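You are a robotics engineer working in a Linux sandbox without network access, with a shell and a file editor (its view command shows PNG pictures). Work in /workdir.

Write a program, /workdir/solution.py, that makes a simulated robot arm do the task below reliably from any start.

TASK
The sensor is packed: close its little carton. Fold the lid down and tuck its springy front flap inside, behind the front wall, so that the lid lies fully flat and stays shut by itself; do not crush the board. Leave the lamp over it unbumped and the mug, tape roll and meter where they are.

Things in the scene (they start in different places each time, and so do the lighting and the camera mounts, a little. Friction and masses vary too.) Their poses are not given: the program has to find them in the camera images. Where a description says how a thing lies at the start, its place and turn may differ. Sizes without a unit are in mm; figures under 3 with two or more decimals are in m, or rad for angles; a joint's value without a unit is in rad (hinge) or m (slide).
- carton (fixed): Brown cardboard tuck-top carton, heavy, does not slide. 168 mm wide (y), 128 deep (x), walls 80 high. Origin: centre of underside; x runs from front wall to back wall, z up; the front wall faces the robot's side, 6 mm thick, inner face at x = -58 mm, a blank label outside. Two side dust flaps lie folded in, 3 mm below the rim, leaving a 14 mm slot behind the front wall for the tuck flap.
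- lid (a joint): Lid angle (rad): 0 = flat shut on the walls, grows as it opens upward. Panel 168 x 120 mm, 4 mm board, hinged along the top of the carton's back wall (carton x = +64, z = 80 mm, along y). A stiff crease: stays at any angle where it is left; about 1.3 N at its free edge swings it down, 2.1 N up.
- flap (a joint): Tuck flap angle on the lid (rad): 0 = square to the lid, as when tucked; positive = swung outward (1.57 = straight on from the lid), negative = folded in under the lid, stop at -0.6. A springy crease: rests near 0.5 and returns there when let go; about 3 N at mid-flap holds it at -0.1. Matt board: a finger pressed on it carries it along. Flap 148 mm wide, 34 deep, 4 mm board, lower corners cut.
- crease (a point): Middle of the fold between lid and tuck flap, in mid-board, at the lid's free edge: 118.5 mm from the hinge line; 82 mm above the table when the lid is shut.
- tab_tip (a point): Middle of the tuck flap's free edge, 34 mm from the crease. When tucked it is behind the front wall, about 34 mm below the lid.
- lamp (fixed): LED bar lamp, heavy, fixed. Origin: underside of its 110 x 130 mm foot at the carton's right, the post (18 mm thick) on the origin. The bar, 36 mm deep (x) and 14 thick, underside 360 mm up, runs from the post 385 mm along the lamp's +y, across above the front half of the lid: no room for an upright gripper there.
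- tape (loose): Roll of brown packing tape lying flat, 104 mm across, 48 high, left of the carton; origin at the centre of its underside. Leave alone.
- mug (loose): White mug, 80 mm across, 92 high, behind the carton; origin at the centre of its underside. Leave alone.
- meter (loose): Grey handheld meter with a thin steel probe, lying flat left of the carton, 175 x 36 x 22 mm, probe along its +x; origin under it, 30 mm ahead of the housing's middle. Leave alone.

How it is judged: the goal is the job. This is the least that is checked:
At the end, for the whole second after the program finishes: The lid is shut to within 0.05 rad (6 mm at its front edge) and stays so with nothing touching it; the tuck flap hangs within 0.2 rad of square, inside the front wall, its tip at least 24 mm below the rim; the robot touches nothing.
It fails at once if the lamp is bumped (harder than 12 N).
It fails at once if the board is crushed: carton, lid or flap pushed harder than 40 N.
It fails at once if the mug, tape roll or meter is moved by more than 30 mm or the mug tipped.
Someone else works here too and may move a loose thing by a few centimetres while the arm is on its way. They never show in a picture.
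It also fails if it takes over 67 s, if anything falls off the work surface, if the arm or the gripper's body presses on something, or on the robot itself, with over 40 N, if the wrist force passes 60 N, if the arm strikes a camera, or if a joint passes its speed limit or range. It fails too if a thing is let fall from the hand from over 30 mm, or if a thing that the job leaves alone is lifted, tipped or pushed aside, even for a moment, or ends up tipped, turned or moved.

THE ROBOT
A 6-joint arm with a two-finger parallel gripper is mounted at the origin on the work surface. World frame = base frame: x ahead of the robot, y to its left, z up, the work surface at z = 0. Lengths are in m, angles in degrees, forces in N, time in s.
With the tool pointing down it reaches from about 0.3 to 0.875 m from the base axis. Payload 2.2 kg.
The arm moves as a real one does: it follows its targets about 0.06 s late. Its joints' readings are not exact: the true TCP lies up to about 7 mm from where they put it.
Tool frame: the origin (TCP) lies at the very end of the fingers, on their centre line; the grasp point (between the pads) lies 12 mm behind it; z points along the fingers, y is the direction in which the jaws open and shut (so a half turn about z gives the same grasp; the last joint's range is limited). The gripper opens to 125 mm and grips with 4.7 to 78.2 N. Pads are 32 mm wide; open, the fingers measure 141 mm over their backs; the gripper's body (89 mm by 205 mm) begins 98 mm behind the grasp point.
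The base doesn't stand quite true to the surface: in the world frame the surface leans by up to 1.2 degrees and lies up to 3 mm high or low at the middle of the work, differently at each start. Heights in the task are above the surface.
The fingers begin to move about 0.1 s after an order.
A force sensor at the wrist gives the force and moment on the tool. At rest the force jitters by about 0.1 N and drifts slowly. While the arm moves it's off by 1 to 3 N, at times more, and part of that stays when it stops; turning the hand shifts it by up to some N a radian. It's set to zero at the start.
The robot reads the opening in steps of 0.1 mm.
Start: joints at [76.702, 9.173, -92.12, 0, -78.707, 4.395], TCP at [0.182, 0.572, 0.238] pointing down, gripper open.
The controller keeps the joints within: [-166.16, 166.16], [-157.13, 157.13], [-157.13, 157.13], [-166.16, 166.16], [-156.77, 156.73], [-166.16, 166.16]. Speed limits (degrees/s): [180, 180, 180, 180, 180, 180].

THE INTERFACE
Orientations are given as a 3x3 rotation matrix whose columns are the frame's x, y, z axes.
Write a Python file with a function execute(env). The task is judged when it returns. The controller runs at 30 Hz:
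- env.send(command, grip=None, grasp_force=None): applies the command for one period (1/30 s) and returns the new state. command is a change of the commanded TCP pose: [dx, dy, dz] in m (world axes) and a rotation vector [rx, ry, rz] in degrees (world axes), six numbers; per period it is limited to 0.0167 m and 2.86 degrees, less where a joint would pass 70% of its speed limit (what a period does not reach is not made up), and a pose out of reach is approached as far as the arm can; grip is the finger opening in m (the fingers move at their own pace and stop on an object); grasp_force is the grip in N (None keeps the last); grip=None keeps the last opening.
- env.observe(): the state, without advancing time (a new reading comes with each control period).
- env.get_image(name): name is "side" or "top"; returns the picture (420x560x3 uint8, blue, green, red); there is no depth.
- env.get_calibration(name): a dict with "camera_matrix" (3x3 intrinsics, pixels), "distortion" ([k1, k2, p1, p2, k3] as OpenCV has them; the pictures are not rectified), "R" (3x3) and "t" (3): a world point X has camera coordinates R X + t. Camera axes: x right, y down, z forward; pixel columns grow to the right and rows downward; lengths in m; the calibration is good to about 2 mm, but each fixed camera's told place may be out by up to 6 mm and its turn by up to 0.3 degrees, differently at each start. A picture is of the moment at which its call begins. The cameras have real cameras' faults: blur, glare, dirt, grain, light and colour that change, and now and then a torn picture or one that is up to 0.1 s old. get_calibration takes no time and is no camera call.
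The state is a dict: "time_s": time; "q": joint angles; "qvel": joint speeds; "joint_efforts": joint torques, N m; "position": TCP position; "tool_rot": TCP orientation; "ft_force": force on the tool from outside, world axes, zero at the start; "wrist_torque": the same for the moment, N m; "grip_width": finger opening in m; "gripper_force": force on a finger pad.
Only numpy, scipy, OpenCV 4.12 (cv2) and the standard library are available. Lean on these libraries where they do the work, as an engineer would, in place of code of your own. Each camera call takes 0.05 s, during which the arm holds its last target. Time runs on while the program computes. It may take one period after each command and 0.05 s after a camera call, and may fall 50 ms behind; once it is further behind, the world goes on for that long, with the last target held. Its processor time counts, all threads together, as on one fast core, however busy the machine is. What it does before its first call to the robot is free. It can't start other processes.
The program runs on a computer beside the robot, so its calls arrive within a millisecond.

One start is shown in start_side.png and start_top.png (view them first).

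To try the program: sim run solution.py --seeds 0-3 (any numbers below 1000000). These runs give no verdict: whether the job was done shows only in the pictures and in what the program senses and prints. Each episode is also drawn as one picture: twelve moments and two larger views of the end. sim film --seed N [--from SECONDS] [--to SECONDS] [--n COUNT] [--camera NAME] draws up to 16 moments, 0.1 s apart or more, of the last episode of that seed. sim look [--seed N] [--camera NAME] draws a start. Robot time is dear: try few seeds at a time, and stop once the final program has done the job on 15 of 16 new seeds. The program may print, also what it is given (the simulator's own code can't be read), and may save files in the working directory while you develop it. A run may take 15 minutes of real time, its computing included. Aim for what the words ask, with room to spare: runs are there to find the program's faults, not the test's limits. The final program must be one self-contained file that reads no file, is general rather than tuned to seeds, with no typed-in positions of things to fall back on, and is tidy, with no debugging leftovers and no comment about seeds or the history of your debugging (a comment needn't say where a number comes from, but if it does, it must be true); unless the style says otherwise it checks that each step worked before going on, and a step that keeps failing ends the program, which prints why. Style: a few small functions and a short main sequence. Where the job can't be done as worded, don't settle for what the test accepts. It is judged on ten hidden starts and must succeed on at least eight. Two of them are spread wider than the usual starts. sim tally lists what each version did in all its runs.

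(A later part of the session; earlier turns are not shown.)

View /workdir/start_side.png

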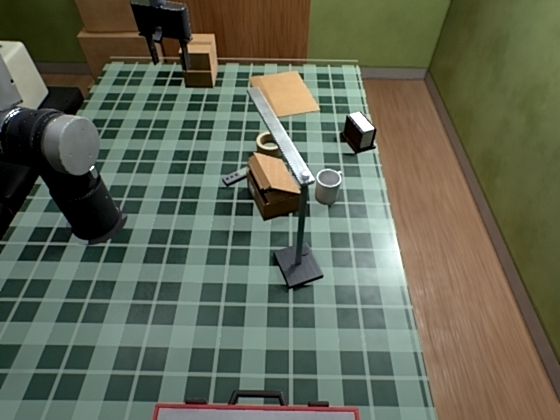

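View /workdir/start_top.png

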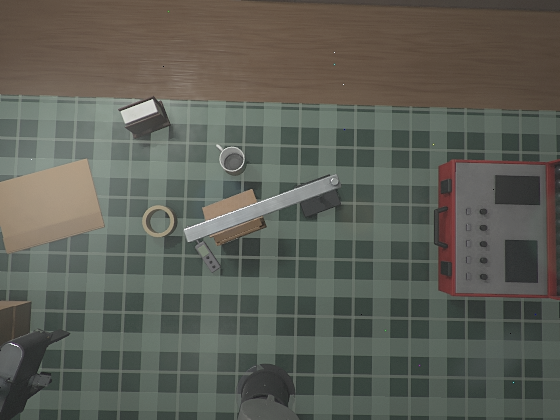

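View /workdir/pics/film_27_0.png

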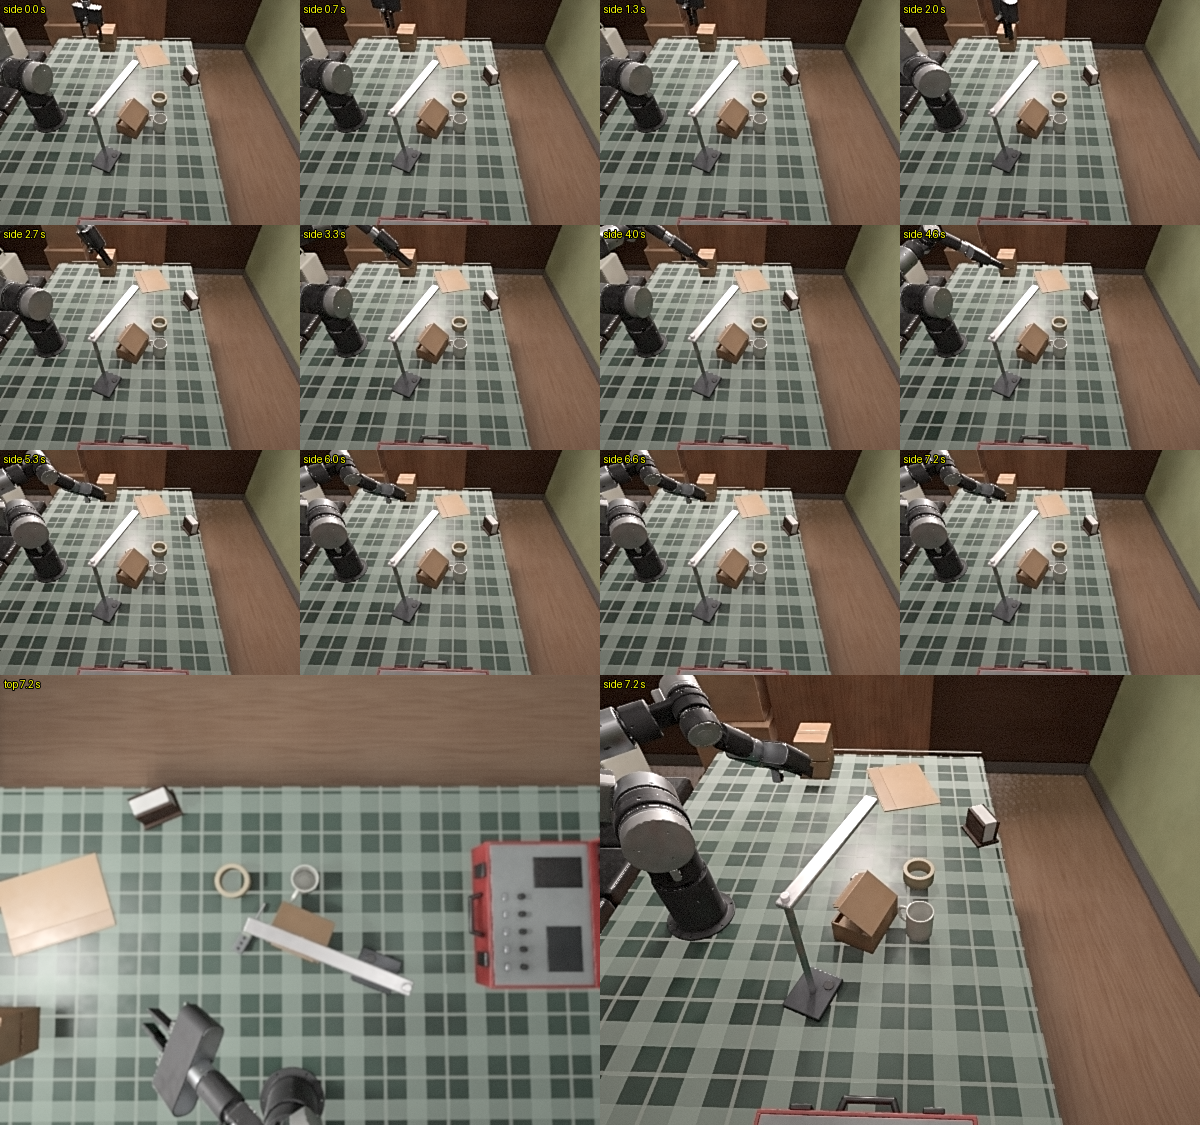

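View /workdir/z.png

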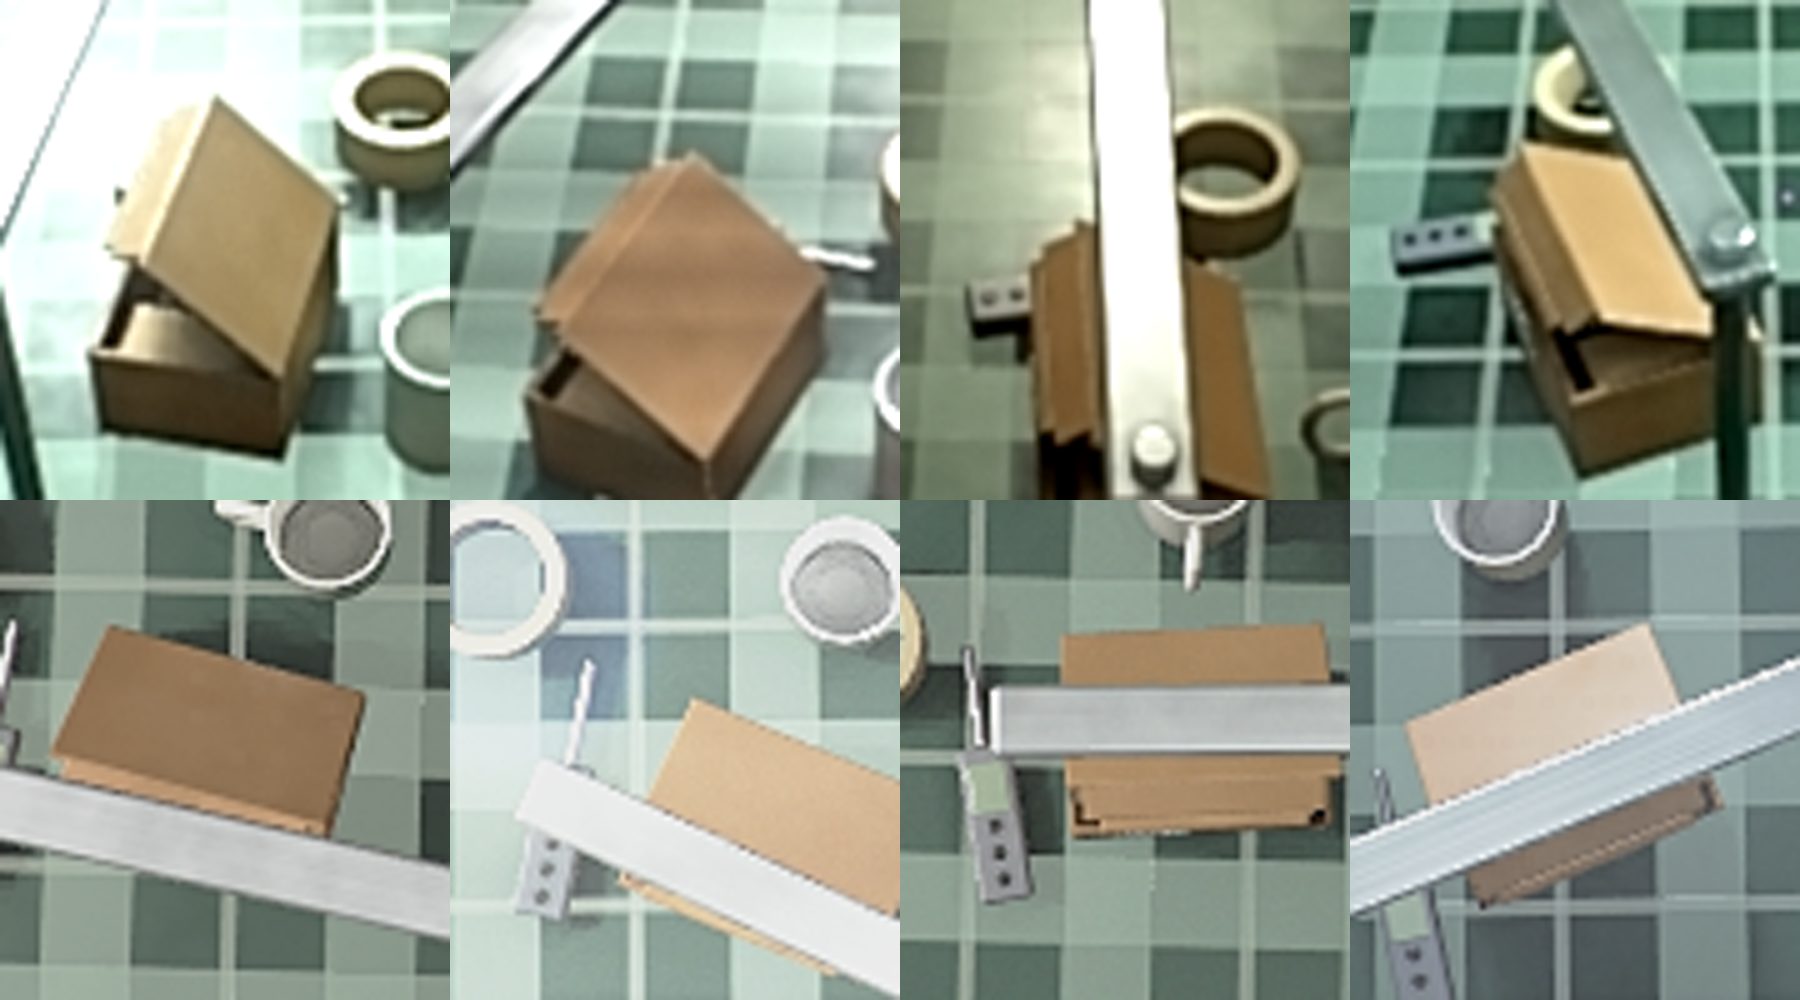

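```bash
cd /workdir; cat > vis.py <<'E'
import cv2
import numpy as np
from scipy.ndimage import map_coordinates
from scipy.optimize import least_squares
from scipy.spatial.transform import Rotation

# Carton, in its own frame (m, rad).
HALF_DEPTH, HALF_WIDTH, RIM = 0.064, 0.084, 0.080
BOARD, LID_LENGTH, FLAP_LENGTH, FLAP_REST = 0.004, 0.1185, 0.034, 0.5
HINGE = np.array([HALF_DEPTH, 0.0, RIM + BOARD / 2])
# Lamp, in its own frame.
BAR_LOW, BAR_HIGH = np.array([-0.018, -0.015, 0.360]), np.array([0.018, 0.385, 0.374])


class StepFailed(Exception):
    """A step did not do what it should; the message says why."""


def turn(axis, angle):
    return Rotation.from_euler(axis, angle).as_matrix()


def crease(lid):
    """The fold between lid and flap, in the carton's frame."""
    return HINGE + LID_LENGTH * np.array([-np.cos(lid), 0.0, np.sin(lid)])


# ---------------------------------------------------------------- seeing

class View:
    """One camera's picture (the median of a few) with its calibration."""

    def __init__(self, env, name):
        cal = env.get_calibration(name)
        self.K, self.R, self.t = (np.array(cal[k], float) for k in ("camera_matrix", "R", "t"))
        self.eye = -self.R.T @ self.t
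        picture = np.median([env.get_image(name) for _ in range(5)], axis=0).astype(np.float32)
        picture = cv2.undistort(picture, self.K, np.array(cal["distortion"], float))
        self.log = np.log(cv2.GaussianBlur(picture, (0, 0), 0.6) + 20)

    def project(self, points):
        p = (points @ self.R.T + self.t) @ self.K.T
        return p[..., :2] / p[..., 2:]

    def colour(self, pixels):
        """Log brightness and two colour contrasts, the first of them red against green."""
        b, g, r = (map_coordinates(self.log[..., c], [pixels[..., 1], pixels[..., 0]],
                                   order=1, mode="nearest") for c in range(3))
        return np.stack([(r + g + b) / 3, 3 * (r - g), 1.5 * (g - b)], axis=-1)

    def contrast(self, pixels, normals):
        """Strength, from 0 to 1, of the colour step across each pixel along its normal."""
        step = np.linalg.norm(self.colour(pixels + normals) - self.colour(pixels - normals), axis=-1)
        return step / (step + 0.4)


def spot_carton(top):
    """Rough x, y and yaw of the carton: the best match to a brown oblong from above."""
    cell = 0.004
    grid = np.stack(np.meshgrid(np.arange(0.25, 0.95, cell), np.arange(-0.45, 0.45, cell),
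                                [RIM], indexing="ij"), axis=-1)[:, :, 0]
    red = cv2.GaussianBlur(top.colour(top.project(grid))[..., 1], (0, 0), 1)
    red -= np.median(red)
    brown = np.clip(red / np.percentile(red, 99) * 2 - 0.8, 0, 1).astype(np.float32)
    offsets = np.stack(np.meshgrid(*[np.arange(-32, 33) * cell] * 2, indexing="ij"), axis=-1)
    best = (-np.inf,)
    for yaw in np.radians(np.arange(-60, 61, 3)):
        x, y = np.moveaxis(offsets @ turn("z", yaw)[:2, :2], -1, 0)
        outside = np.maximum(abs(x) - HALF_DEPTH, abs(y) - HALF_WIDTH)
        # The back half counts for more, as the lamp hides some of the front.
        template = np.where(outside < 0, 1.0, -1.0 * (outside < 0.02)) * np.where(x > 0, 1, 0.3)
        match = cv2.filter2D(brown, -1, template)
        i = np.unravel_index(match.argmax(), match.shape)
        best = max(best, (match[i], *grid[i][:2], yaw))
    return np.array(best[1:])


def carton_boxes(x, y, yaw, lid, flap):
    """Body, lid and flap, each as (origin, rotation, low corner, high corner)."""
    at, R = np.array([x, y, 0.0]), turn("z", yaw)
    return [(at, R, (-HALF_DEPTH, -HALF_WIDTH, 0), (HALF_DEPTH, HALF_WIDTH, RIM)),
            (at + R @ HINGE, R @ turn("y", lid), (-0.120, -HALF_WIDTH, 0.001), (0, HALF_WIDTH, 0.002)),
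            (at + R @ crease(lid), R @ turn("y", lid + flap),
             (-0.002, -0.070, -FLAP_LENGTH), (-0.001, 0.070, 0))]


def lamp_boxes(x, y, yaw):
    """Bar, post and foot."""
    at, R = np.array([x, y, 0.0]), turn("z", yaw)
    return [(at, R, BAR_LOW, BAR_HIGH),
            (at, R, (-0.008, -0.008, 0.016), (0.008, 0.008, BAR_LOW[2])),
            (at, R, (-0.055, -0.065, 0), (0.055, 0.065, 0.016))]
E
cat > t1.py <<'E'
from vis import *
import pickle,time
class Env:
    def __init__(s,f): s.d=pickle.load(open(f,'rb')); s.i=0
    def get_calibration(s,n): return s.d['cal'][n]
    def get_image(s,n): s.i+=1; return s.d[n][s.i%5]
def draw(v,boxes,c,half=(70,70),k=4):
    im=np.clip(np.exp(v.log)-20,0,255).astype(np.uint8)
    im=cv2.resize(im,None,fx=k,fy=k,interpolation=cv2.INTER_CUBIC)
    import itertools
    for o,R,lo,hi in boxes:
        C=np.array(list(itertools.product(*zip(lo,hi))))
        px=(v.project(C@R.T+o)+.5)*k-.5
        for i in range(8):
            for b in (1,2,4):
                if not i&b: cv2.line(im,tuple(np.round(px[i]).astype(int)),tuple(np.round(px[i|b]).astype(int)),(255,0,255),1)
    u,w=(v.project(c)*k).astype(int)
    return cv2.getRectSubPix(im,(2*half[0]*k,2*half[1]*k),(int(u),int(w)))
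if __name__=='__main__':
    T=[]
    for s in range(24):
        e=Env(f'data/s{s}.pkl');v=View(e,'top');t=time.time();p=spot_carton(v);print(s,p.round(3),time.time()-t)
        T.append(draw(v,carton_boxes(*p,.6,.5)[:1],np.array([*p[:2],.08]),(50,45),3))
    cv2.imwrite('z.png',np.vstack([np.hstack(T[i:i+6]) for i in range(0,24,6)]))
E
python3 t1.py
```

View /workdir/z.png

```text
0 [ 0.514 -0.026 -0.419] 0.4706993103027344
1 [0.538 0.098 0.367] 0.4659891128540039
2 [ 0.582  0.034 -0.367] 0.4605884552001953
3 [ 0.578 -0.066  0.052] 0.46141934394836426
4 [ 0.562  0.01  -0.367] 0.4699118137359619
5 [ 0.558  0.146 -0.209] 0.46504783630371094
6 [ 0.502 -0.13  -0.105] 0.45563650131225586
7 [ 0.518  0.102 -0.209] 0.45678186416625977
8 [0.494 0.066 0.262] 0.4537169933319092
9 [0.642 0.042 0.209] 0.4618513584136963
10 [ 0.634 -0.126 -0.314] 0.4597914218902588
11 [ 0.482 -0.002 -0.419] 0.45908164978027344
12 [ 0.642  0.13  -0.262] 0.4686861038208008
13 [ 0.558  0.082 -0.209] 0.45769357681274414
14 [0.534 0.034 0.314] 0.46018099784851074
15 [ 0.626 -0.002 -0.367] 0.4648261070251465
16 [ 0.546 -0.018 -0.157] 0.46071743965148926
17 [ 0.602 -0.074 -0.105] 0.46509385108947754
18 [ 0.614  0.106 -0.367] 0.462390661239624
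19 [ 0.654  0.098 -0.367] 0.4658682346343994
20 [ 0.598 -0.018  0.052] 0.4600341320037842
21 [ 0.598  0.026 -0.367] 0.45853400230407715
22 [ 0.502 -0.19   0.105] 0.4667682647705078
23 [ 0.578  0.046 -0.314] 0.46626710891723633
```

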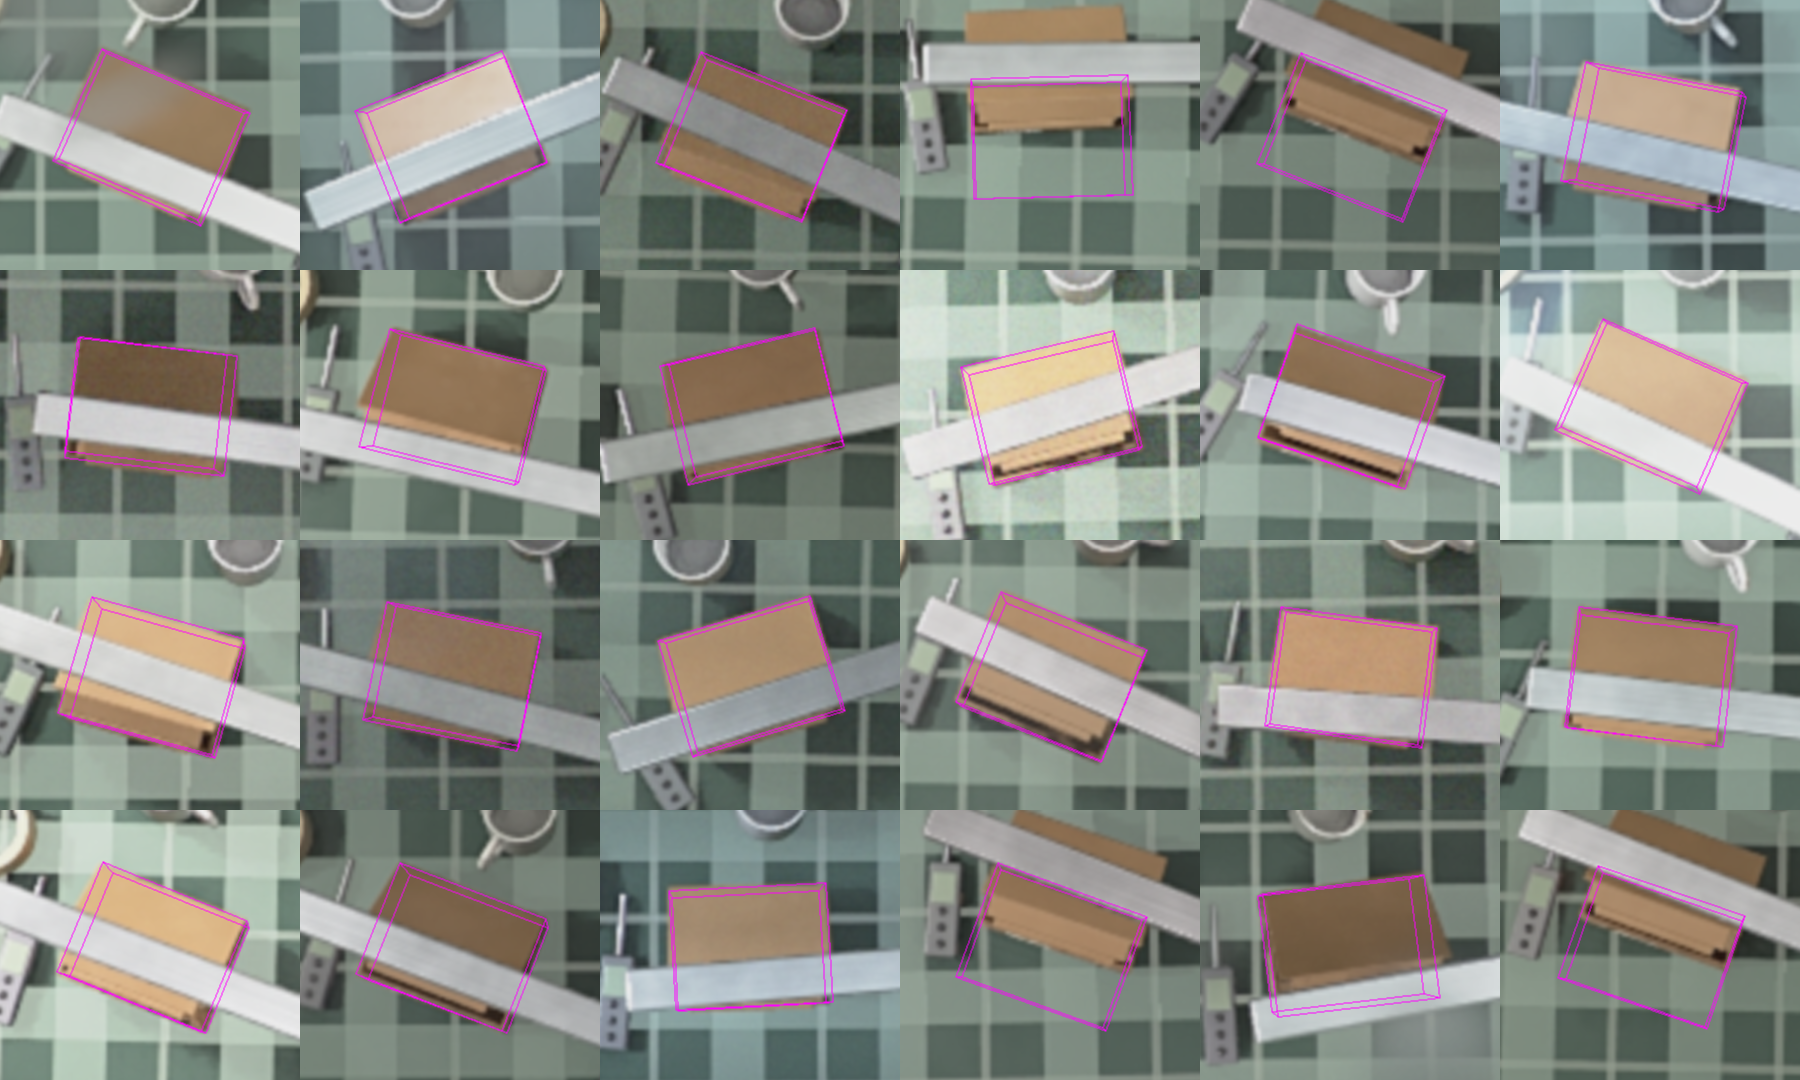

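```bash
cd /workdir; sed -i 's/np.where(x > 0, 1, 0.3)/np.where(x > 0, 1, 0.8)/; s/match = cv2.filter2D(brown, -1, template)/match = cv2.filter2D(brown, -1, template.astype(np.float32))/' vis.py
cat >> vis.py <<'E'


def scene_boxes(p):
    return carton_boxes(*p[:5]) + lamp_boxes(*p[5:8])


def edge_samples(boxes):
    """Points every 8 mm along the boxes' edges: box number, place and direction in that box."""
    rows = []
    for n, (_, _, low, high) in enumerate(boxes):
        for axis, along in enumerate(np.eye(3)):
            spans = [sorted({a, b}) for a, b in zip(low, high)]
            spans[axis] = np.arange(low[axis] + 0.005, high[axis] - 0.003, 0.008)
            rows += [(n, *point, *along) for point in itertools.product(*spans)]
    return np.array(rows)


def place(boxes, samples):
    """The samples' points and directions in the world."""
    n = samples[:, 0].astype(int)
    at, R = (np.array([box[k] for box in boxes])[n] for k in (0, 1))
    return at + np.einsum("nij,nj->ni", R, samples[:, 1:4]), np.einsum("nij,nj->ni", R, samples[:, 4:])


def visible_edges(view, boxes, samples):
    """The samples that no box hides from the view, their pixels and their normals there."""
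    points, along = place(boxes, samples)
    seen = np.ones(len(points), bool)
    for at, R, low, high in boxes:
        start, ray = (points - at) @ R, (view.eye - points) @ R + 1e-9
        a, b = (low - start) / ray, (high - start) / ray
        enter, leave = np.minimum(a, b).max(axis=1), np.maximum(a, b).min(axis=1)
        seen &= (leave < enter) | (leave < 0.002)
    pixels = view.project(points[seen])
    tangent = view.project(points[seen] + 0.001 * along[seen]) - pixels
    return samples[seen], pixels, tangent[:, ::-1] * [1, -1] / np.linalg.norm(tangent, axis=1)[:, None]


def spot_lamp(top, carton):
    """Rough x, y and yaw of the lamp: the pair of long edges above the carton, then their ends."""
    def bar_score(lamps, xs, ys, normal):
        local = np.array([(x, y, BAR_HIGH[2]) for x in xs for y in ys])
        R = turn("z", lamps[:, 2:])
        points = np.einsum("nij,kj->nki", R, local) + lamps[:, None] * [1, 1, 0]
        pixels = top.project(points)
        across = top.project(points + 0.001 * R[:, None, :, normal]) - pixels
        return top.contrast(pixels, across / np.linalg.norm(across, axis=-1, keepdims=True)).mean(axis=1)

    def lamp_at(dx, dy, yaw):
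        return np.array([*(carton[:2] + turn("z", yaw)[:2, :2] @ [dx, dy]), yaw])

    length, middle = np.linspace(0.04, 0.34, 24), -BAR_HIGH[1] / 2
    options = list(itertools.product(np.arange(-0.11, 0.05, 0.002), carton[2] + np.radians(np.arange(-12, 12.1, 0.5))))
    lamps = np.array([lamp_at(dx, middle - 0.06, yaw) for dx, yaw in options])
    sides = np.minimum(bar_score(lamps, [BAR_LOW[0]], length, 0), bar_score(lamps, [BAR_HIGH[0]], length, 0))
    dx, yaw = options[np.argmax(sides - bar_score(lamps, [-0.007, 0.007], length, 1))]
    lamps = np.array([lamp_at(dx, dy, yaw) for dy in np.arange(-BAR_HIGH[1], -HALF_WIDTH, 0.002)])
    ends = bar_score(lamps, np.linspace(-0.012, 0.012, 5), [BAR_LOW[1], BAR_HIGH[1]], 1)
    return lamps[np.argmax(ends + 3 * bar_score(lamps, [BAR_LOW[0], BAR_HIGH[0]], np.linspace(BAR_LOW[1], BAR_HIGH[1], 60), 0))]


def fit_edges(views, start, spread, reaches):
    """Pull the model onto the pictures' edges; returns it and how well the carton's edges match.

    The model is carton x, y, yaw, lid, flap, lamp x, y, yaw and a pixel shift for each camera;
    spread says how far each is expected to be from its start.
    """
    p, samples = start.copy(), edge_samples(scene_boxes(start))
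    for reach in reaches:
        steps, found = np.arange(-reach, reach + 0.01, 0.25), []
        for view, shift in zip(views, p[8:].reshape(2, 2)):
            seen, pixels, normals = visible_edges(view, scene_boxes(p), samples)
            line = (pixels + shift)[:, None] + steps[:, None] * normals[:, None]
            strength = view.contrast(line, normals[:, None])
            best = np.argmax(strength * (1 - 0.15 * (steps / reach) ** 2), axis=1)
            found.append((seen, line[np.arange(len(best)), best], normals, strength.max(axis=1)))

        def misfit(p):
            boxes = scene_boxes(p)
            return np.concatenate([(p - start) / spread] + [
                weight * ((view.project(place(boxes, seen)[0]) + shift - edge) * normals).sum(axis=1)
                for view, shift, (seen, edge, normals, weight) in zip(views, p[8:].reshape(2, 2), found)])

        p = least_squares(misfit, p, x_scale=spread, loss="cauchy", f_scale=0.2 * reach, max_nfev=4).x
    match = []
    for view, shift in zip(views, p[8:].reshape(2, 2)):
        seen, pixels, normals = visible_edges(view, scene_boxes(p), samples[samples[:, 0] < 3])
        match.append(view.contrast(pixels + shift, normals))
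    return p, np.concatenate(match).mean()


def find_scene(views):
    carton = spot_carton(views[0])
    lamp = spot_lamp(views[0], carton)
    spread = np.array([0.03, 0.03, 0.2, 0.5, 0.03, 0.03, 0.03, 0.1, 2, 2, 2, 2])
    fits = [fit_edges(views, np.array([*carton, lid, FLAP_REST, *lamp, 0, 0, 0, 0]), spread, (4, 3, 2, 1.5))
            for lid in (0.3, 0.5, 0.7, 0.9,1.1)]
    print([(round(f[0][3],2).item(),round(f[1],3).item()) for f in fits])
    return max(fits, key=lambda fit: fit[1])
E
sed -i '1i import itertools\n' vis.py
cat > t2.py <<'E'
from t1 import *
np.set_printoptions(precision=3,suppress=True,linewidth=160)
T=[];PP=[]
for s in range(24):
    e=Env(f'data/s{s}.pkl');V=[View(e,'top'),View(e,'side')];t=time.process_time();p,m=find_scene(V)
    rel=(p[5:7]-p[:2])@turn('z',p[2])[:2,:2];PP.append(p)
    print(s,p[:5],rel,round(p[7]-p[2],3),p[8:],round(m,3),round(time.process_time()-t,2))
    for v,sh in zip(V,p[8:].reshape(2,2)):
        v.K[:2,2]+=sh
    T.append(np.hstack([draw(V[0],scene_boxes(p),np.array([*(p[:2]*.7+.3*p[5:7]),.2]),(90,50),2),draw(V[1],scene_boxes(p),np.array([*p[:2],.06]),(34,34),4)[:,:][36:236]]))
cv2.imwrite('z.png',np.vstack([np.hstack(T[i:i+3]) for i in range(0,24,3)]))
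np.save('data/P.npy',PP)
E
OMP_NUM_THREADS=1 python3 t2.py
```

View /workdir/z.png

```text
[(0.58, 0.5550000071525574), (0.59, 0.5550000071525574), (0.58, 0.5559999942779541), (0.6, 0.5059999823570251), (0.93, 0.40799999237060547)]
0 [ 0.527 -0.026 -0.406  0.585  0.449] [-0.021 -0.26 ] 0.028 [ 0.164  3.726 -6.017  0.153] 0.556 1.41
[(0.55, 0.5379999876022339), (0.55, 0.5249999761581421), (0.55, 0.5149999856948853), (0.95, 0.4339999854564667), (1.06, 0.421999990940094)]
1 [0.565 0.083 0.367 0.546 0.417] [-0.027 -0.27 ] -0.01 [-3.528  9.18  -7.839  0.294] 0.538 1.4
[(0.48, 0.4519999921321869), (0.51, 0.46799999475479126), (0.68, 0.43799999356269836), (0.69, 0.43799999356269836), (1.18, 0.3720000088214874)]
2 [ 0.587  0.036 -0.347  0.514  0.497] [-0.022 -0.264] -0.041 [ 1.049  1.876 -2.33   0.549] 0.468 1.53
[(-0.0, 0.47200000286102295), (0.73, 0.5099999904632568), (0.64, 0.47099998593330383), (1.0, 0.48399999737739563), (1.1, 0.5460000038146973)]
3 [ 0.63  -0.047  0.072  1.098  0.5  ] [-0.032 -0.272] -0.035 [ 3.697 -5.876  7.237  3.252] 0.546 1.26
[(-0.01, 0.4950000047683716), (0.67, 0.49399998784065247), (0.8, 0.4690000116825104), (0.78, 0.47600001096725464), (1.2, 0.40700000524520874)]
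4 [ 0.642 -0.01  -0.355 -0.008  0.367] [-0.023 -0.272] -0.037 [ 1.035  6.09  -6.087  0.106] 0.495 1.49
[(0.44, 0.5289999842643738), (0.44, 0.5360000133514404), (0.44, 0.5389999747276306), (0.82, 0.39399999380111694), (1.0, 0.3919999897480011)]
5 [ 0.565  0.139 -0.199  0.439  0.459] [-0.029 -0.271] -0.038 [-2.339  1.494 -1.919 -2.308] 0.539 1.74
[(0.62, 0.5659999847412109), (0.63, 0.5659999847412109), (0.63, 0.5619999766349792), (0.63, 0.5619999766349792), (0.92, 0.4429999887943268)]
6 [ 0.52  -0.115 -0.104  0.628  0.649] [-0.017 -0.268] -0.021 [ 4.857  5.195 -4.795  1.859] 0.566 1.55
[(-0.05, 0.4659999907016754), (0.68, 0.46299999952316284), (0.68, 0.460999995470047), (0.77, 0.49399998784065247), (0.85, 0.4230000078678131)]
7 [ 0.513  0.102 -0.235  0.765  0.497] [-0.029 -0.26 ] 0.053 [ 1.259 -1.341  1.007 -0.208] 0.494 1.41
[(0.38, 0.44999998807907104), (0.71, 0.5180000066757202), (0.71, 0.5180000066757202), (0.72, 0.5189999938011169), (0.99, 0.4869999885559082)]
8 [0.497 0.075 0.238 0.719 0.495] [-0.016 -0.274] -0.015 [ 3.457  1.476 -2.315  3.731] 0.519 1.32
[(0.21, 0.48399999737739563), (0.69, 0.4880000054836273), (0.68, 0.46299999952316284), (1.02, 0.4779999852180481), (0.99, 0.46299999952316284)]
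9 [0.648 0.052 0.215 0.689 0.299] [-0.015 -0.261] 0.061 [ 3.47   2.106 -6.128  2.766] 0.488 1.42
[(0.1, 0.41499999165534973), (0.76, 0.4620000123977661), (0.76, 0.460999995470047), (0.78, 0.4620000123977661), (0.89, 0.38999998569488525)]
10 [ 0.652 -0.125 -0.294  0.761  0.485] [-0.026 -0.275] 0.037 [ 0.033  6.048 -7.277 -2.617] 0.462 1.36
[(0.66, 0.4569999873638153), (0.66, 0.4569999873638153), (0.66, 0.4569999873638153), (0.67, 0.4580000042915344), (0.7, 0.453000009059906)]
11 [ 0.479  0.001 -0.384  0.669  0.497] [-0.035 -0.263] -0.053 [ 0.941 -0.833  2.85   1.398] 0.458 1.32
[(0.03, 0.46399998664855957), (0.51, 0.5600000023841858), (0.53, 0.5580000281333923), (0.95, 0.38999998569488525), (1.07, 0.4090000092983246)]
12 [ 0.626  0.136 -0.27   0.512  0.423] [-0.027 -0.273] -0.04 [ 1.826 -4.416  1.989  0.85 ] 0.56 1.29
[(0.6, 0.5619999766349792), (0.61, 0.5619999766349792), (0.67, 0.4519999921321869), (0.63, 0.5569999814033508), (0.94, 0.4320000112056732)]
13 [ 0.57   0.082 -0.212  0.599  0.463] [-0.031 -0.262] -0.052 [ 0.011  3.555 -6.172 -0.284] 0.562 1.28
[(0.55, 0.5770000219345093), (0.54, 0.5770000219345093), (0.63, 0.4410000145435333), (0.91, 0.5019999742507935), (1.23, 0.3970000147819519)]
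14 [0.528 0.036 0.302 0.551 0.346] [-0.021 -0.268] 0.028 [ 0.482 -1.961  2.187  2.469] 0.577 1.23
[(0.27, 0.46000000834465027), (0.27, 0.45899999141693115), (0.78, 0.48899999260902405), (0.77, 0.4909999966621399), (1.06, 0.40400001406669617)]
15 [ 0.629 -0.004 -0.393  0.77   0.446] [-0.019 -0.276] -0.01 [-1.066  0.816 -1.313  0.686] 0.491 1.43
[(0.52, 0.5929999947547913), (0.53, 0.5920000076293945), (0.52, 0.5929999947547913), (0.52, 0.593999981880188), (1.08, 0.36899998784065247)]
16 [ 0.551 -0.011 -0.138  0.52   0.503] [-0.02  -0.281] 0.055 [ 2.774  1.856 -0.869  1.366] 0.594 1.33
[(0.52, 0.5249999761581421), (0.53, 0.5289999842643738), (0.43, 0.4749999940395355), (0.66, 0.43299999833106995), (0.93, 0.4169999957084656)]
17 [ 0.607 -0.078 -0.11   0.527  0.526] [-0.032 -0.269] 0.021 [-1.789  1.239 -0.09   0.922] 0.529 1.31
[(0.16, 0.4169999957084656), (0.63, 0.4860000014305115), (0.61, 0.48899999260902405), (0.76, 0.3580000102519989), (0.79, 0.44999998807907104)]
18 [ 0.601  0.1   -0.349  0.612  0.478] [-0.016 -0.266] 0.015 [-2.073 -3.662  3.165 -4.096] 0.489 1.3
[(-0.1, 0.5379999876022339), (0.79, 0.5690000057220459), (0.79, 0.5690000057220459), (0.79, 0.5690000057220459), (0.85, 0.5379999876022339)]
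19 [ 0.649  0.092 -0.361  0.785  0.499] [-0.031 -0.262] 0.009 [-1.242 -1.418  0.789  0.066] 0.569 1.39
[(0.45, 0.593999981880188), (0.46, 0.5920000076293945), (0.46, 0.5950000286102295), (0.84, 0.4860000014305115), (1.17, 0.35199999809265137)]
20 [0.587 0.009 0.021 0.462 0.381] [-0.026 -0.281] 0.066 [ 7.315 -3.671  4.669  6.477] 0.595 1.3
[(0.53, 0.4480000138282776), (0.58, 0.47200000286102295), (0.57, 0.4690000116825104), (0.86, 0.37400001287460327), (1.17, 0.3709999918937683)]
21 [ 0.678  0.008 -0.344  0.577  0.502] [-0.024 -0.26 ] -0.049 [ 2.131  6.414 -9.649  4.593] 0.472 1.43
[(0.01, 0.48399999737739563), (0.84, 0.40700000524520874), (0.77, 0.5299999713897705), (0.78, 0.5360000133514404), (1.12, 0.3140000104904175)]
22 [ 0.512 -0.175  0.13   0.783  0.5  ] [-0.028 -0.262] 0.038 [ 4.024  3.191 -4.212  3.557] 0.536 1.3
[(-0.05, 0.5189999938011169), (0.73, 0.5360000133514404), (0.75, 0.5329999923706055), (0.75, 0.5329999923706055), (1.2, 0.4320000112056732)]
23 [ 0.643  0.034 -0.309  0.729  0.562] [-0.027 -0.259] -0.038 [ 3.423  0.125 -2.743  2.225] 0.536 1.47
```

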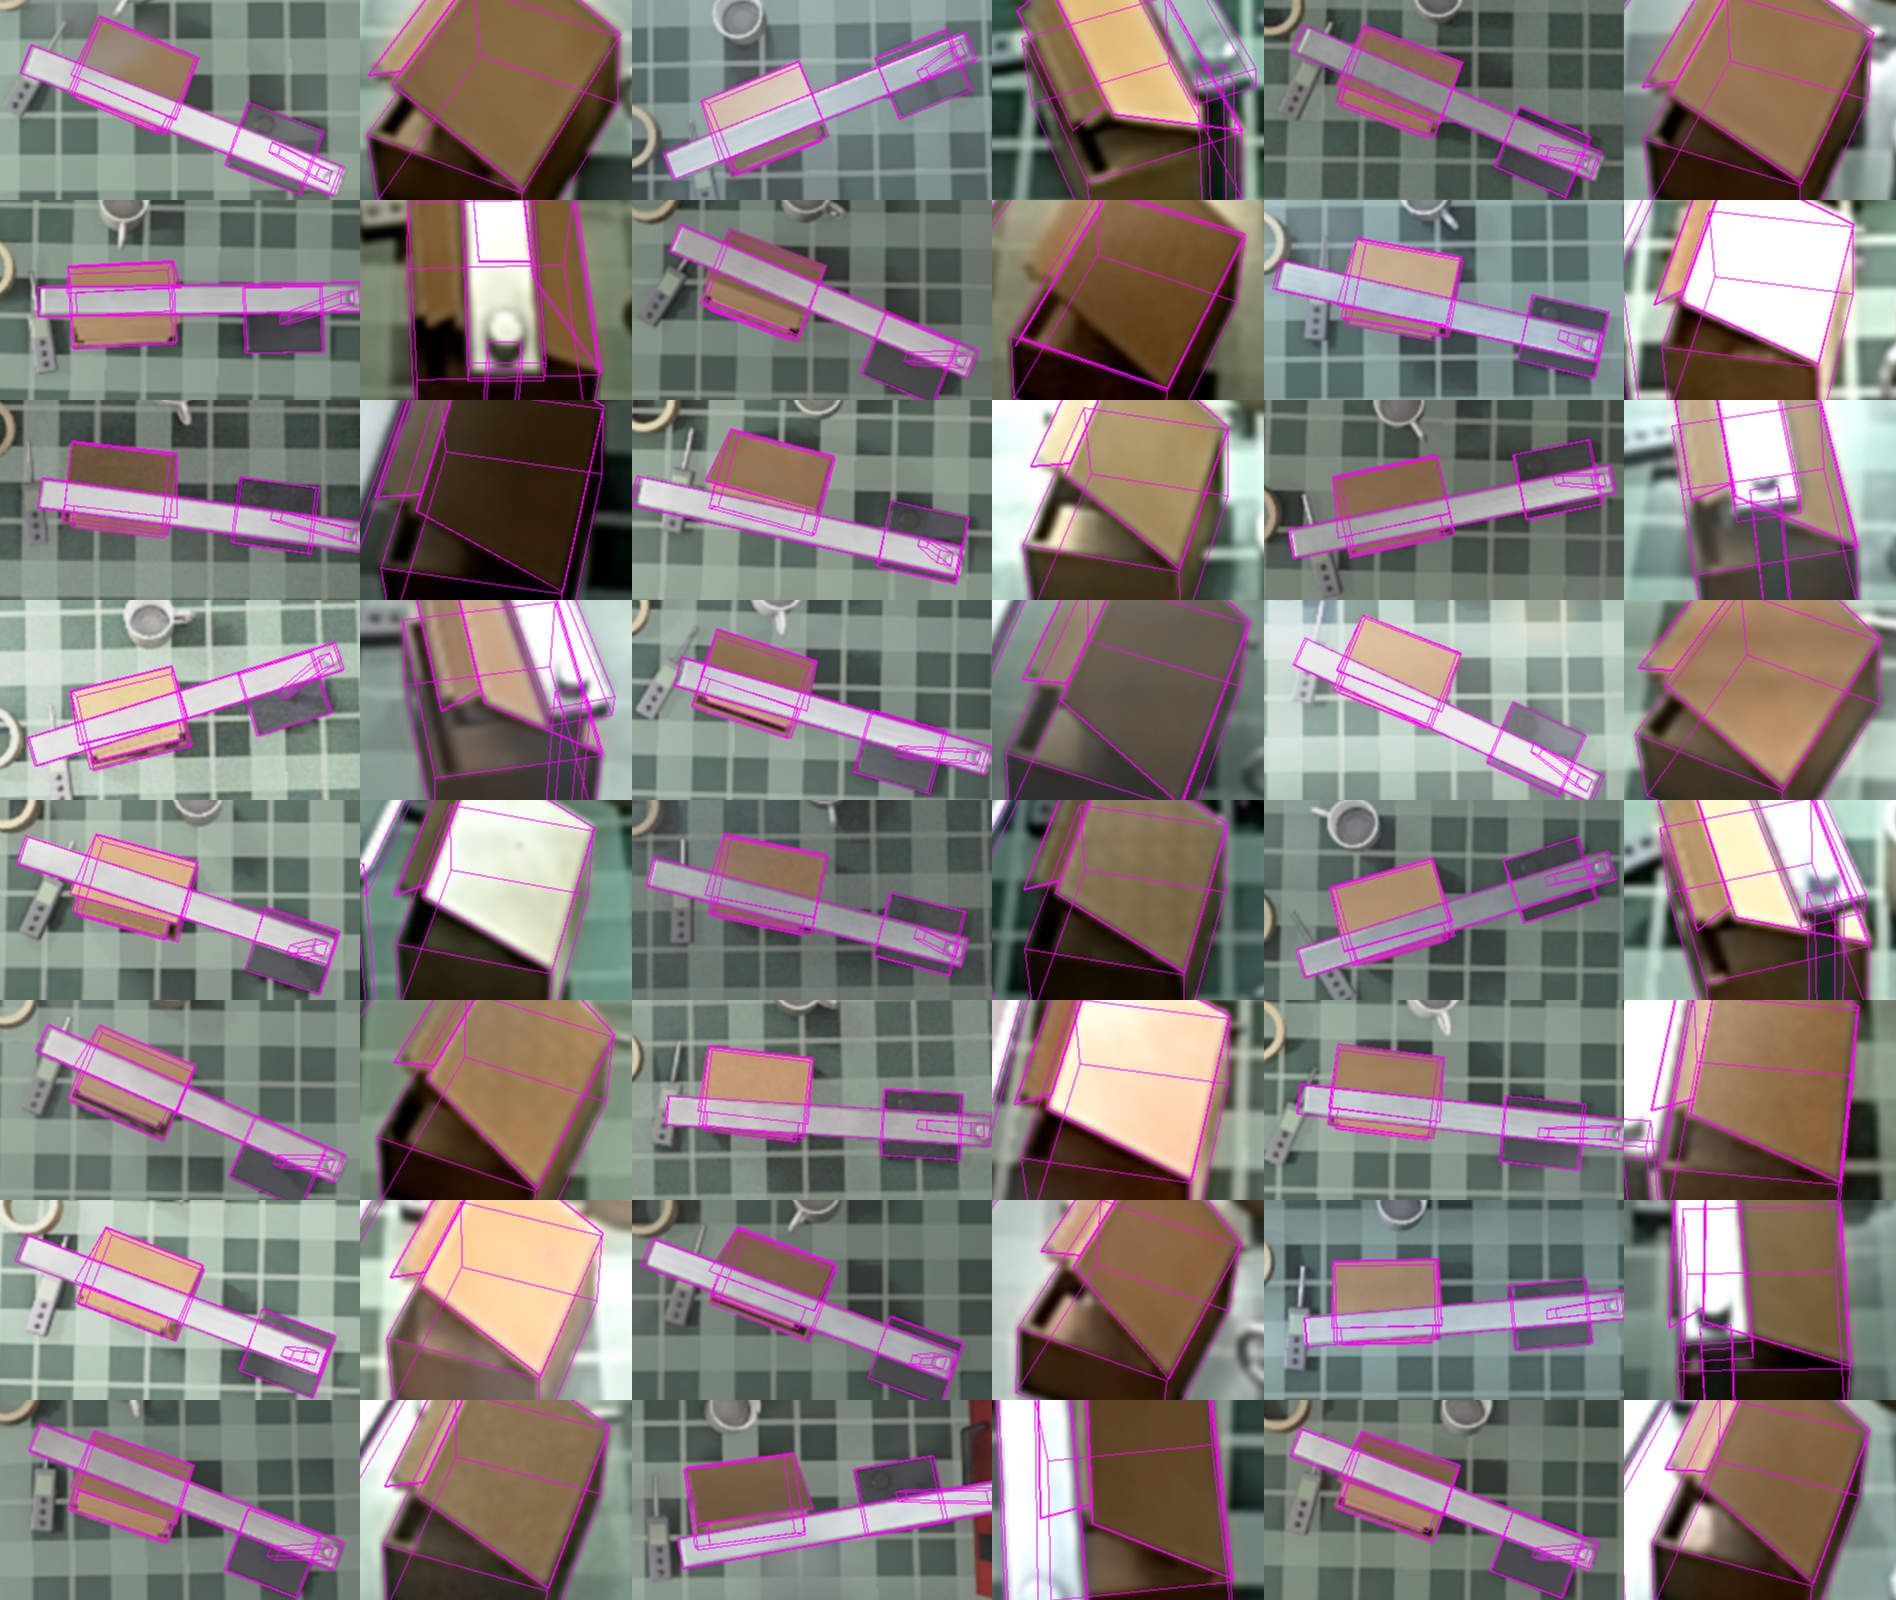

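```bash
cd /workdir; cat > plan.py <<'E'
from vis import *
np.set_printoptions(precision=3,suppress=True,linewidth=160)
LINKS=[("z",1,(0,.0159,.3396)),("y",1,(0,0,.4041)),("y",-1,(0,0,.5444)),("z",1,(0,-.0618,0)),("y",-1,(0,0,.3934)),("z",1,(0,0,0))]
def fk(q,pts=None):
    p,R=np.zeros(3),np.eye(3)
    for (a,s,o),t in zip(LINKS,q):
        R=R@cv2.Rodrigues(np.eye(3)['xyz'.index(a)]*s*t)[0];p=p+R@o
        if pts is not None: pts.append(p)
    return p,R@np.diag([-1,-1,1])
def ik(p,R,q0):
    def f(q):
        a,B=fk(q);return np.r_[a-p,.2*(B-R).ravel()]
    r=least_squares(f,q0,method='lm');return r.x,r.cost
def hand(pitch,lean,flip):
    ax=np.array([np.cos(pitch),0,-np.sin(pitch)]);j=np.array([np.sin(pitch),0,np.cos(pitch)])*flip
    z=ax*np.cos(lean)-np.array([0,1,0])*np.sin(lean)
    return np.c_[np.cross(j,z),j,z]
def handpts(q):
    pts=[];p,R=fk(q,pts)
    loc=np.array([(x,y,-z) for x in(-.045,0,.045) for y in np.linspace(-.103,.103,7) for z in (.11,.155,.2)]+[(x,y,-z) for x in(-.016,.016) for y in (-.07,.07) for z in (0,.05)]+[(.05*np.cos(a),.05*np.sin(a),-z) for a in np.arange(0,6.28,.5) for z in np.arange(.2,.45,.03)])
    return loc@R.T+p
def dist(P,b):
    at,R,lo,hi=b;l=(P-at)@R
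    return np.linalg.norm(np.maximum(0,np.maximum(lo-l,l-hi)),axis=1).min()
q0=np.radians([76.702, 9.173, -92.12, 0, -78.707, 4.395])
if __name__=='__main__':
  for lean in (30,):
   for cx,cy,yaw in itertools.product((.45,.5,.6,.71),(-.2,0,.2),(-.55,0,.55)):
    out=''
    for side in (1,-1):
        C=turn('z',yaw);o=np.array([cx,cy,0]);best=None
        for flip in (1,-1):
            R=C@hand(np.radians(45),np.radians(lean*side),flip)
            Q=[];p=o+C@[-.11,0,.2];w=p-.39*R[:,2];a=np.arctan2(w[1],w[0])
            q=np.array([a,-.7,-2.4,0,-.8,0.]);q[3]=-side*1.
            for pt in [(-.11,0,.2),(-.036,0,.13),(-.08,0,.085),(-.025,0,.1),(-.07,0,.07)]:
                q,c=ik(o+C@pt,R,q);Q.append(q)
            Q=np.degrees(Q);Q[:,5]=(Q[:,5]+180)%360-180
            if best is None or abs(Q[:,5]).max()<abs(best[:,5]).max():best=Q
        Q=best
        lamp=lamp_boxes(*(o+C@[-.035,-.26,0])[:2],yaw+.05)
        cl=min(dist(handpts(q0+(np.radians(Q[0])-q0)*t),b) for t in np.linspace(0,1,25) for b in lamp)
        out+=' | q1 %4.0f q2 %4.0f q3 %4.0f q4 %4.0f..%4.0f q5 %4.0f..%4.0f q6 %4.0f cl %3.0f'%(Q[0,0],Q[:,1].min(),Q[:,2].min(),Q[:,3].min(),Q[:,3].max(),Q[:,4].min(),Q[:,4].max(),abs(Q[:,5]).max(),cl*1e3)
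    print('%.2f %5.2f %5.2f'%(cx,cy,yaw),out)
E
python3 plan.py
```

```text
0.45 -0.20 -0.55  | q1   35 q2  -28 q3 -152 q4  -65.. -50 q5  -81.. -61 q6   27 cl  39 | q1  -69 q2  -59 q3 -155 q4   53..  68 q5  -76.. -53 q6   30 cl  16
0.45 -0.20  0.00  | q1   16 q2 -142 q3 -198 q4  -54.. -37 q5  -95.. -46 q6   79 cl  34 | q1  -72 q2   -7 q3 -126 q4   47..  54 q5  -88.. -73 q6   20 cl   0
0.45 -0.20  0.55  | q1  -72 q2  -48 q3 -155 q4   54..  73 q5  -62.. -37 q6   49 cl   0 | q1  -62 q2   20 q3  -99 q4   36..  40 q5 -102.. -90 q6   27 cl   0
0.45  0.00 -0.55  | q1   59 q2   -3 q3 -132 q4  -46.. -38 q5  -91.. -75 q6   34 cl  40 | q1   50 q2 -155 q3 -184 q4  -33..  12 q5 -108.. -45 q6   76 cl  30
0.45  0.00  0.00  | q1   70 q2  -48 q3 -163 q4  -65.. -48 q5  -90.. -61 q6   24 cl  28 | q1  -57 q2  -48 q3 -152 q4   52..  62 q5  -87.. -63 q6   12 cl   0
0.45  0.00  0.55  | q1   20 q2 -157 q3 -184 q4  -39.. -22 q5 -107.. -52 q6  104 cl   9 | q1  -50 q2   -3 q3 -123 q4   43..  49 q5  -93.. -79 q6   24 cl   0
0.45  0.20 -0.55  | q1   69 q2   20 q3 -107 q4  -37.. -31 q5  -99.. -86 q6   35 cl  40 | q1   82 q2  -48 q3 -168 q4  -89.. -58 q5  -64.. -34 q6   67 cl  40
0.45  0.20  0.00  | q1   80 q2   -7 q3 -136 q4  -53.. -44 q5  -86.. -70 q6   30 cl  40 | q1   28 q2 -141 q3 -190 q4    9..  60 q5  -89.. -30 q6  109 cl  42
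0.45  0.20  0.55  | q1   82 q2  -59 q3 -167 q4  -76.. -53 q5  -80.. -50 q6   17 cl   4 | q1  -27 q2  -28 q3 -141 q4   52..  62 q5  -82.. -64 q6   14 cl   0
0.50 -0.20 -0.55  | q1   30 q2  -19 q3 -145 q4  -67.. -53 q5  -76.. -59 q6   26 cl  40 | q1  -56 q2  -52 q3 -153 q4   53..  74 q5  -63.. -46 q6   34 cl  24
0.50 -0.20  0.00  | q1   10 q2  -81 q3 -173 q4 -108.. -45 q5  -58.. -23 q6   54 cl  10 | q1  -66 q2   -5 q3 -123 q4   50..  56 q5  -84.. -71 q6   16 cl   0
0.50 -0.20  0.55  | q1  -61 q2  -43 q3 -151 q4   54..  80 q5  -51.. -30 q6   50 cl   0 | q1  -58 q2   23 q3  -95 q4   39..  42 q5 -100.. -89 q6   23 cl   0
0.50  0.00 -0.55  | q1   53 q2    1 q3 -128 q4  -49.. -41 q5  -88.. -74 q6   31 cl  40 | q1   33 q2 -138 q3 -189 q4  -20..   8 q5  -87.. -12 q6   73 cl  43
0.50  0.00  0.00  | q1   58 q2  -40 q3 -158 q4  -71.. -53 q5  -79.. -55 q6   24 cl  26 | q1  -48 q2  -40 q3 -147 q4   54..  65 q5  -78.. -58 q6   14 cl   0
0.50  0.00  0.55  | q1   16 q2 -138 q3 -194 q4  -39.. -18 q5  -87.. -31 q6  101 cl  31 | q1  -46 q2    1 q3 -118 q4   45..  51 q5  -91.. -77 q6   21 cl   0
0.50  0.20 -0.55  | q1   64 q2   23 q3 -103 q4  -39.. -34 q5  -97.. -86 q6   32 cl  40 | q1   52 q2  -44 q3 -151 q4   96.. 129 q5   24..  45 q6   48 cl  29
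0.50  0.20  0.00  | q1   73 q2   -5 q3 -133 q4  -57.. -48 q5  -82.. -67 q6   28 cl  40 | q1   17 q2  -82 q3 -165 q4   23..  76 q5  -49.. -30 q6   87 cl  35
0.50  0.20  0.55  | q1   67 q2  -52 q3 -164 q4  -87.. -57 q5  -65.. -43 q6   19 cl   2 | q1  -23 q2  -19 q3 -135 q4   54..  62 q5  -77.. -63 q6   13 cl   0
0.60 -0.20 -0.55  | q1   23 q2   -4 q3 -133 q4  -68.. -57 q5  -70.. -58 q6   22 cl  40 | q1  -39 q2  -34 q3 -144 q4   56..  83 q5  -44.. -37 q6   37 cl  35
0.60 -0.20  0.00  | q1    2 q2  -39 q3 -158 q4 -123.. -64 q5  -35.. -26 q6   29 cl   0 | q1  -55 q2    2 q3 -117 q4   54..  60 q5  -76.. -66 q6   11 cl   0
0.60 -0.20  0.55  | q1  -44 q2  -28 q3 -141 q4   55..  93 q5  -34.. -21 q6   54 cl   0 | q1  -51 q2   29 q3  -84 q4   43..  46 q5  -98.. -89 q6   17 cl   0
0.60  0.00 -0.55  | q1   44 q2   11 q3 -117 q4  -53.. -46 q5  -84.. -72 q6   25 cl  40 | q1   17 q2  -57 q3 -161 q4  -52..  28 q5  -24..  10 q6   90 cl  44
0.60  0.00  0.00  | q1   41 q2  -23 q3 -148 q4  -81.. -62 q5  -62.. -49 q6   23 cl  26 | q1  -35 q2  -23 q3 -137 q4   58..  71 q5  -64.. -52 q6   15 cl   8
0.60  0.00  0.55  | q1    7 q2  -56 q3 -162 q4 -296.. -28 q5  -25..  10 q6  145 cl   0 | q1  -38 q2   11 q3 -107 q4   48..  53 q5  -87.. -76 q6   15 cl   0
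0.60  0.20 -0.55  | q1   56 q2   29 q3  -93 q4  -43.. -39 q5  -95.. -85 q6   26 cl  40 | q1   37 q2  -29 q3 -142 q4   82.. 128 q5   17..  29 q6   55 cl  33
0.60  0.20  0.00  | q1   60 q2    2 q3 -127 q4  -63.. -54 q5  -74.. -62 q6   23 cl  40 | q1    7 q2  -39 q3 -147 q4   48..  89 q5  -35.. -31 q6   52 cl  30
0.60  0.20  0.55  | q1   45 q2  -34 q3 -155 q4 -108.. -67 q5  -43.. -34 q6   24 cl   0 | q1  -18 q2   -4 q3 -122 q4   56..  63 q5  -72.. -62 q6    9 cl   0
0.71 -0.20 -0.55  | q1   18 q2   11 q3 -118 q4  -68.. -59 q5  -67.. -58 q6   17 cl  40 | q1  -29 q2  -15 q3 -131 q4   60..  89 q5  -33.. -31 q6   37 cl  43
0.71 -0.20  0.00  | q1   -1 q2  -15 q3 -143 q4 -119.. -79 q5  -30.. -28 q6   27 cl   2 | q1  -46 q2   11 q3 -107 q4   57..  63 q5  -70.. -62 q6    7 cl   8
0.71 -0.20  0.55  | q1  -32 q2  -12 q3 -129 q4   56.. 102 q5  -23.. -15 q6   56 cl   4 | q1  -45 q2   38 q3  -70 q4   46..  48 q5  -97.. -89 q6    9 cl   0
0.71  0.00 -0.55  | q1   37 q2   22 q3 -103 q4  -55.. -50 q5  -81.. -72 q6   19 cl  40 | q1   11 q2  -25 q3 -146 q4  -27..   1 q5   -7..  15 q6   64 cl  45
0.71  0.00  0.00  | q1   30 q2   -7 q3 -136 q4  -86.. -68 q5  -53.. -45 q6   20 cl  30 | q1  -27 q2   -7 q3 -124 q4   61..  74 q5  -55.. -48 q6   16 cl  29
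0.71  0.00  0.55  | q1  -14 q2  -26 q3 -149 q4 -202..-133 q5  -14..   7 q6   82 cl   0 | q1  -32 q2   22 q3  -93 q4   51..  54 q5  -84.. -75 q6    8 cl   0
0.71  0.20 -0.55  | q1   49 q2   38 q3  -79 q4  -47.. -43 q5  -94.. -85 q6   18 cl  40 | q1   27 q2  -13 q3 -130 q4   73.. 128 q5   11..  19 q6   58 cl  39
0.71  0.20  0.00  | q1   50 q2   11 q3 -118 q4  -68.. -59 q5  -67.. -58 q6   17 cl  40 | q1    3 q2  -15 q3 -131 q4   60..  89 q5  -33.. -31 q6   37 cl  40
0.71  0.20  0.55  | q1   30 q2  -15 q3 -143 q4 -119.. -79 q5  -30.. -28 q6   27 cl   0 | q1  -14 q2   11 q3 -107 q4   57..  63 q5  -70.. -62 q6    7 cl   7
```

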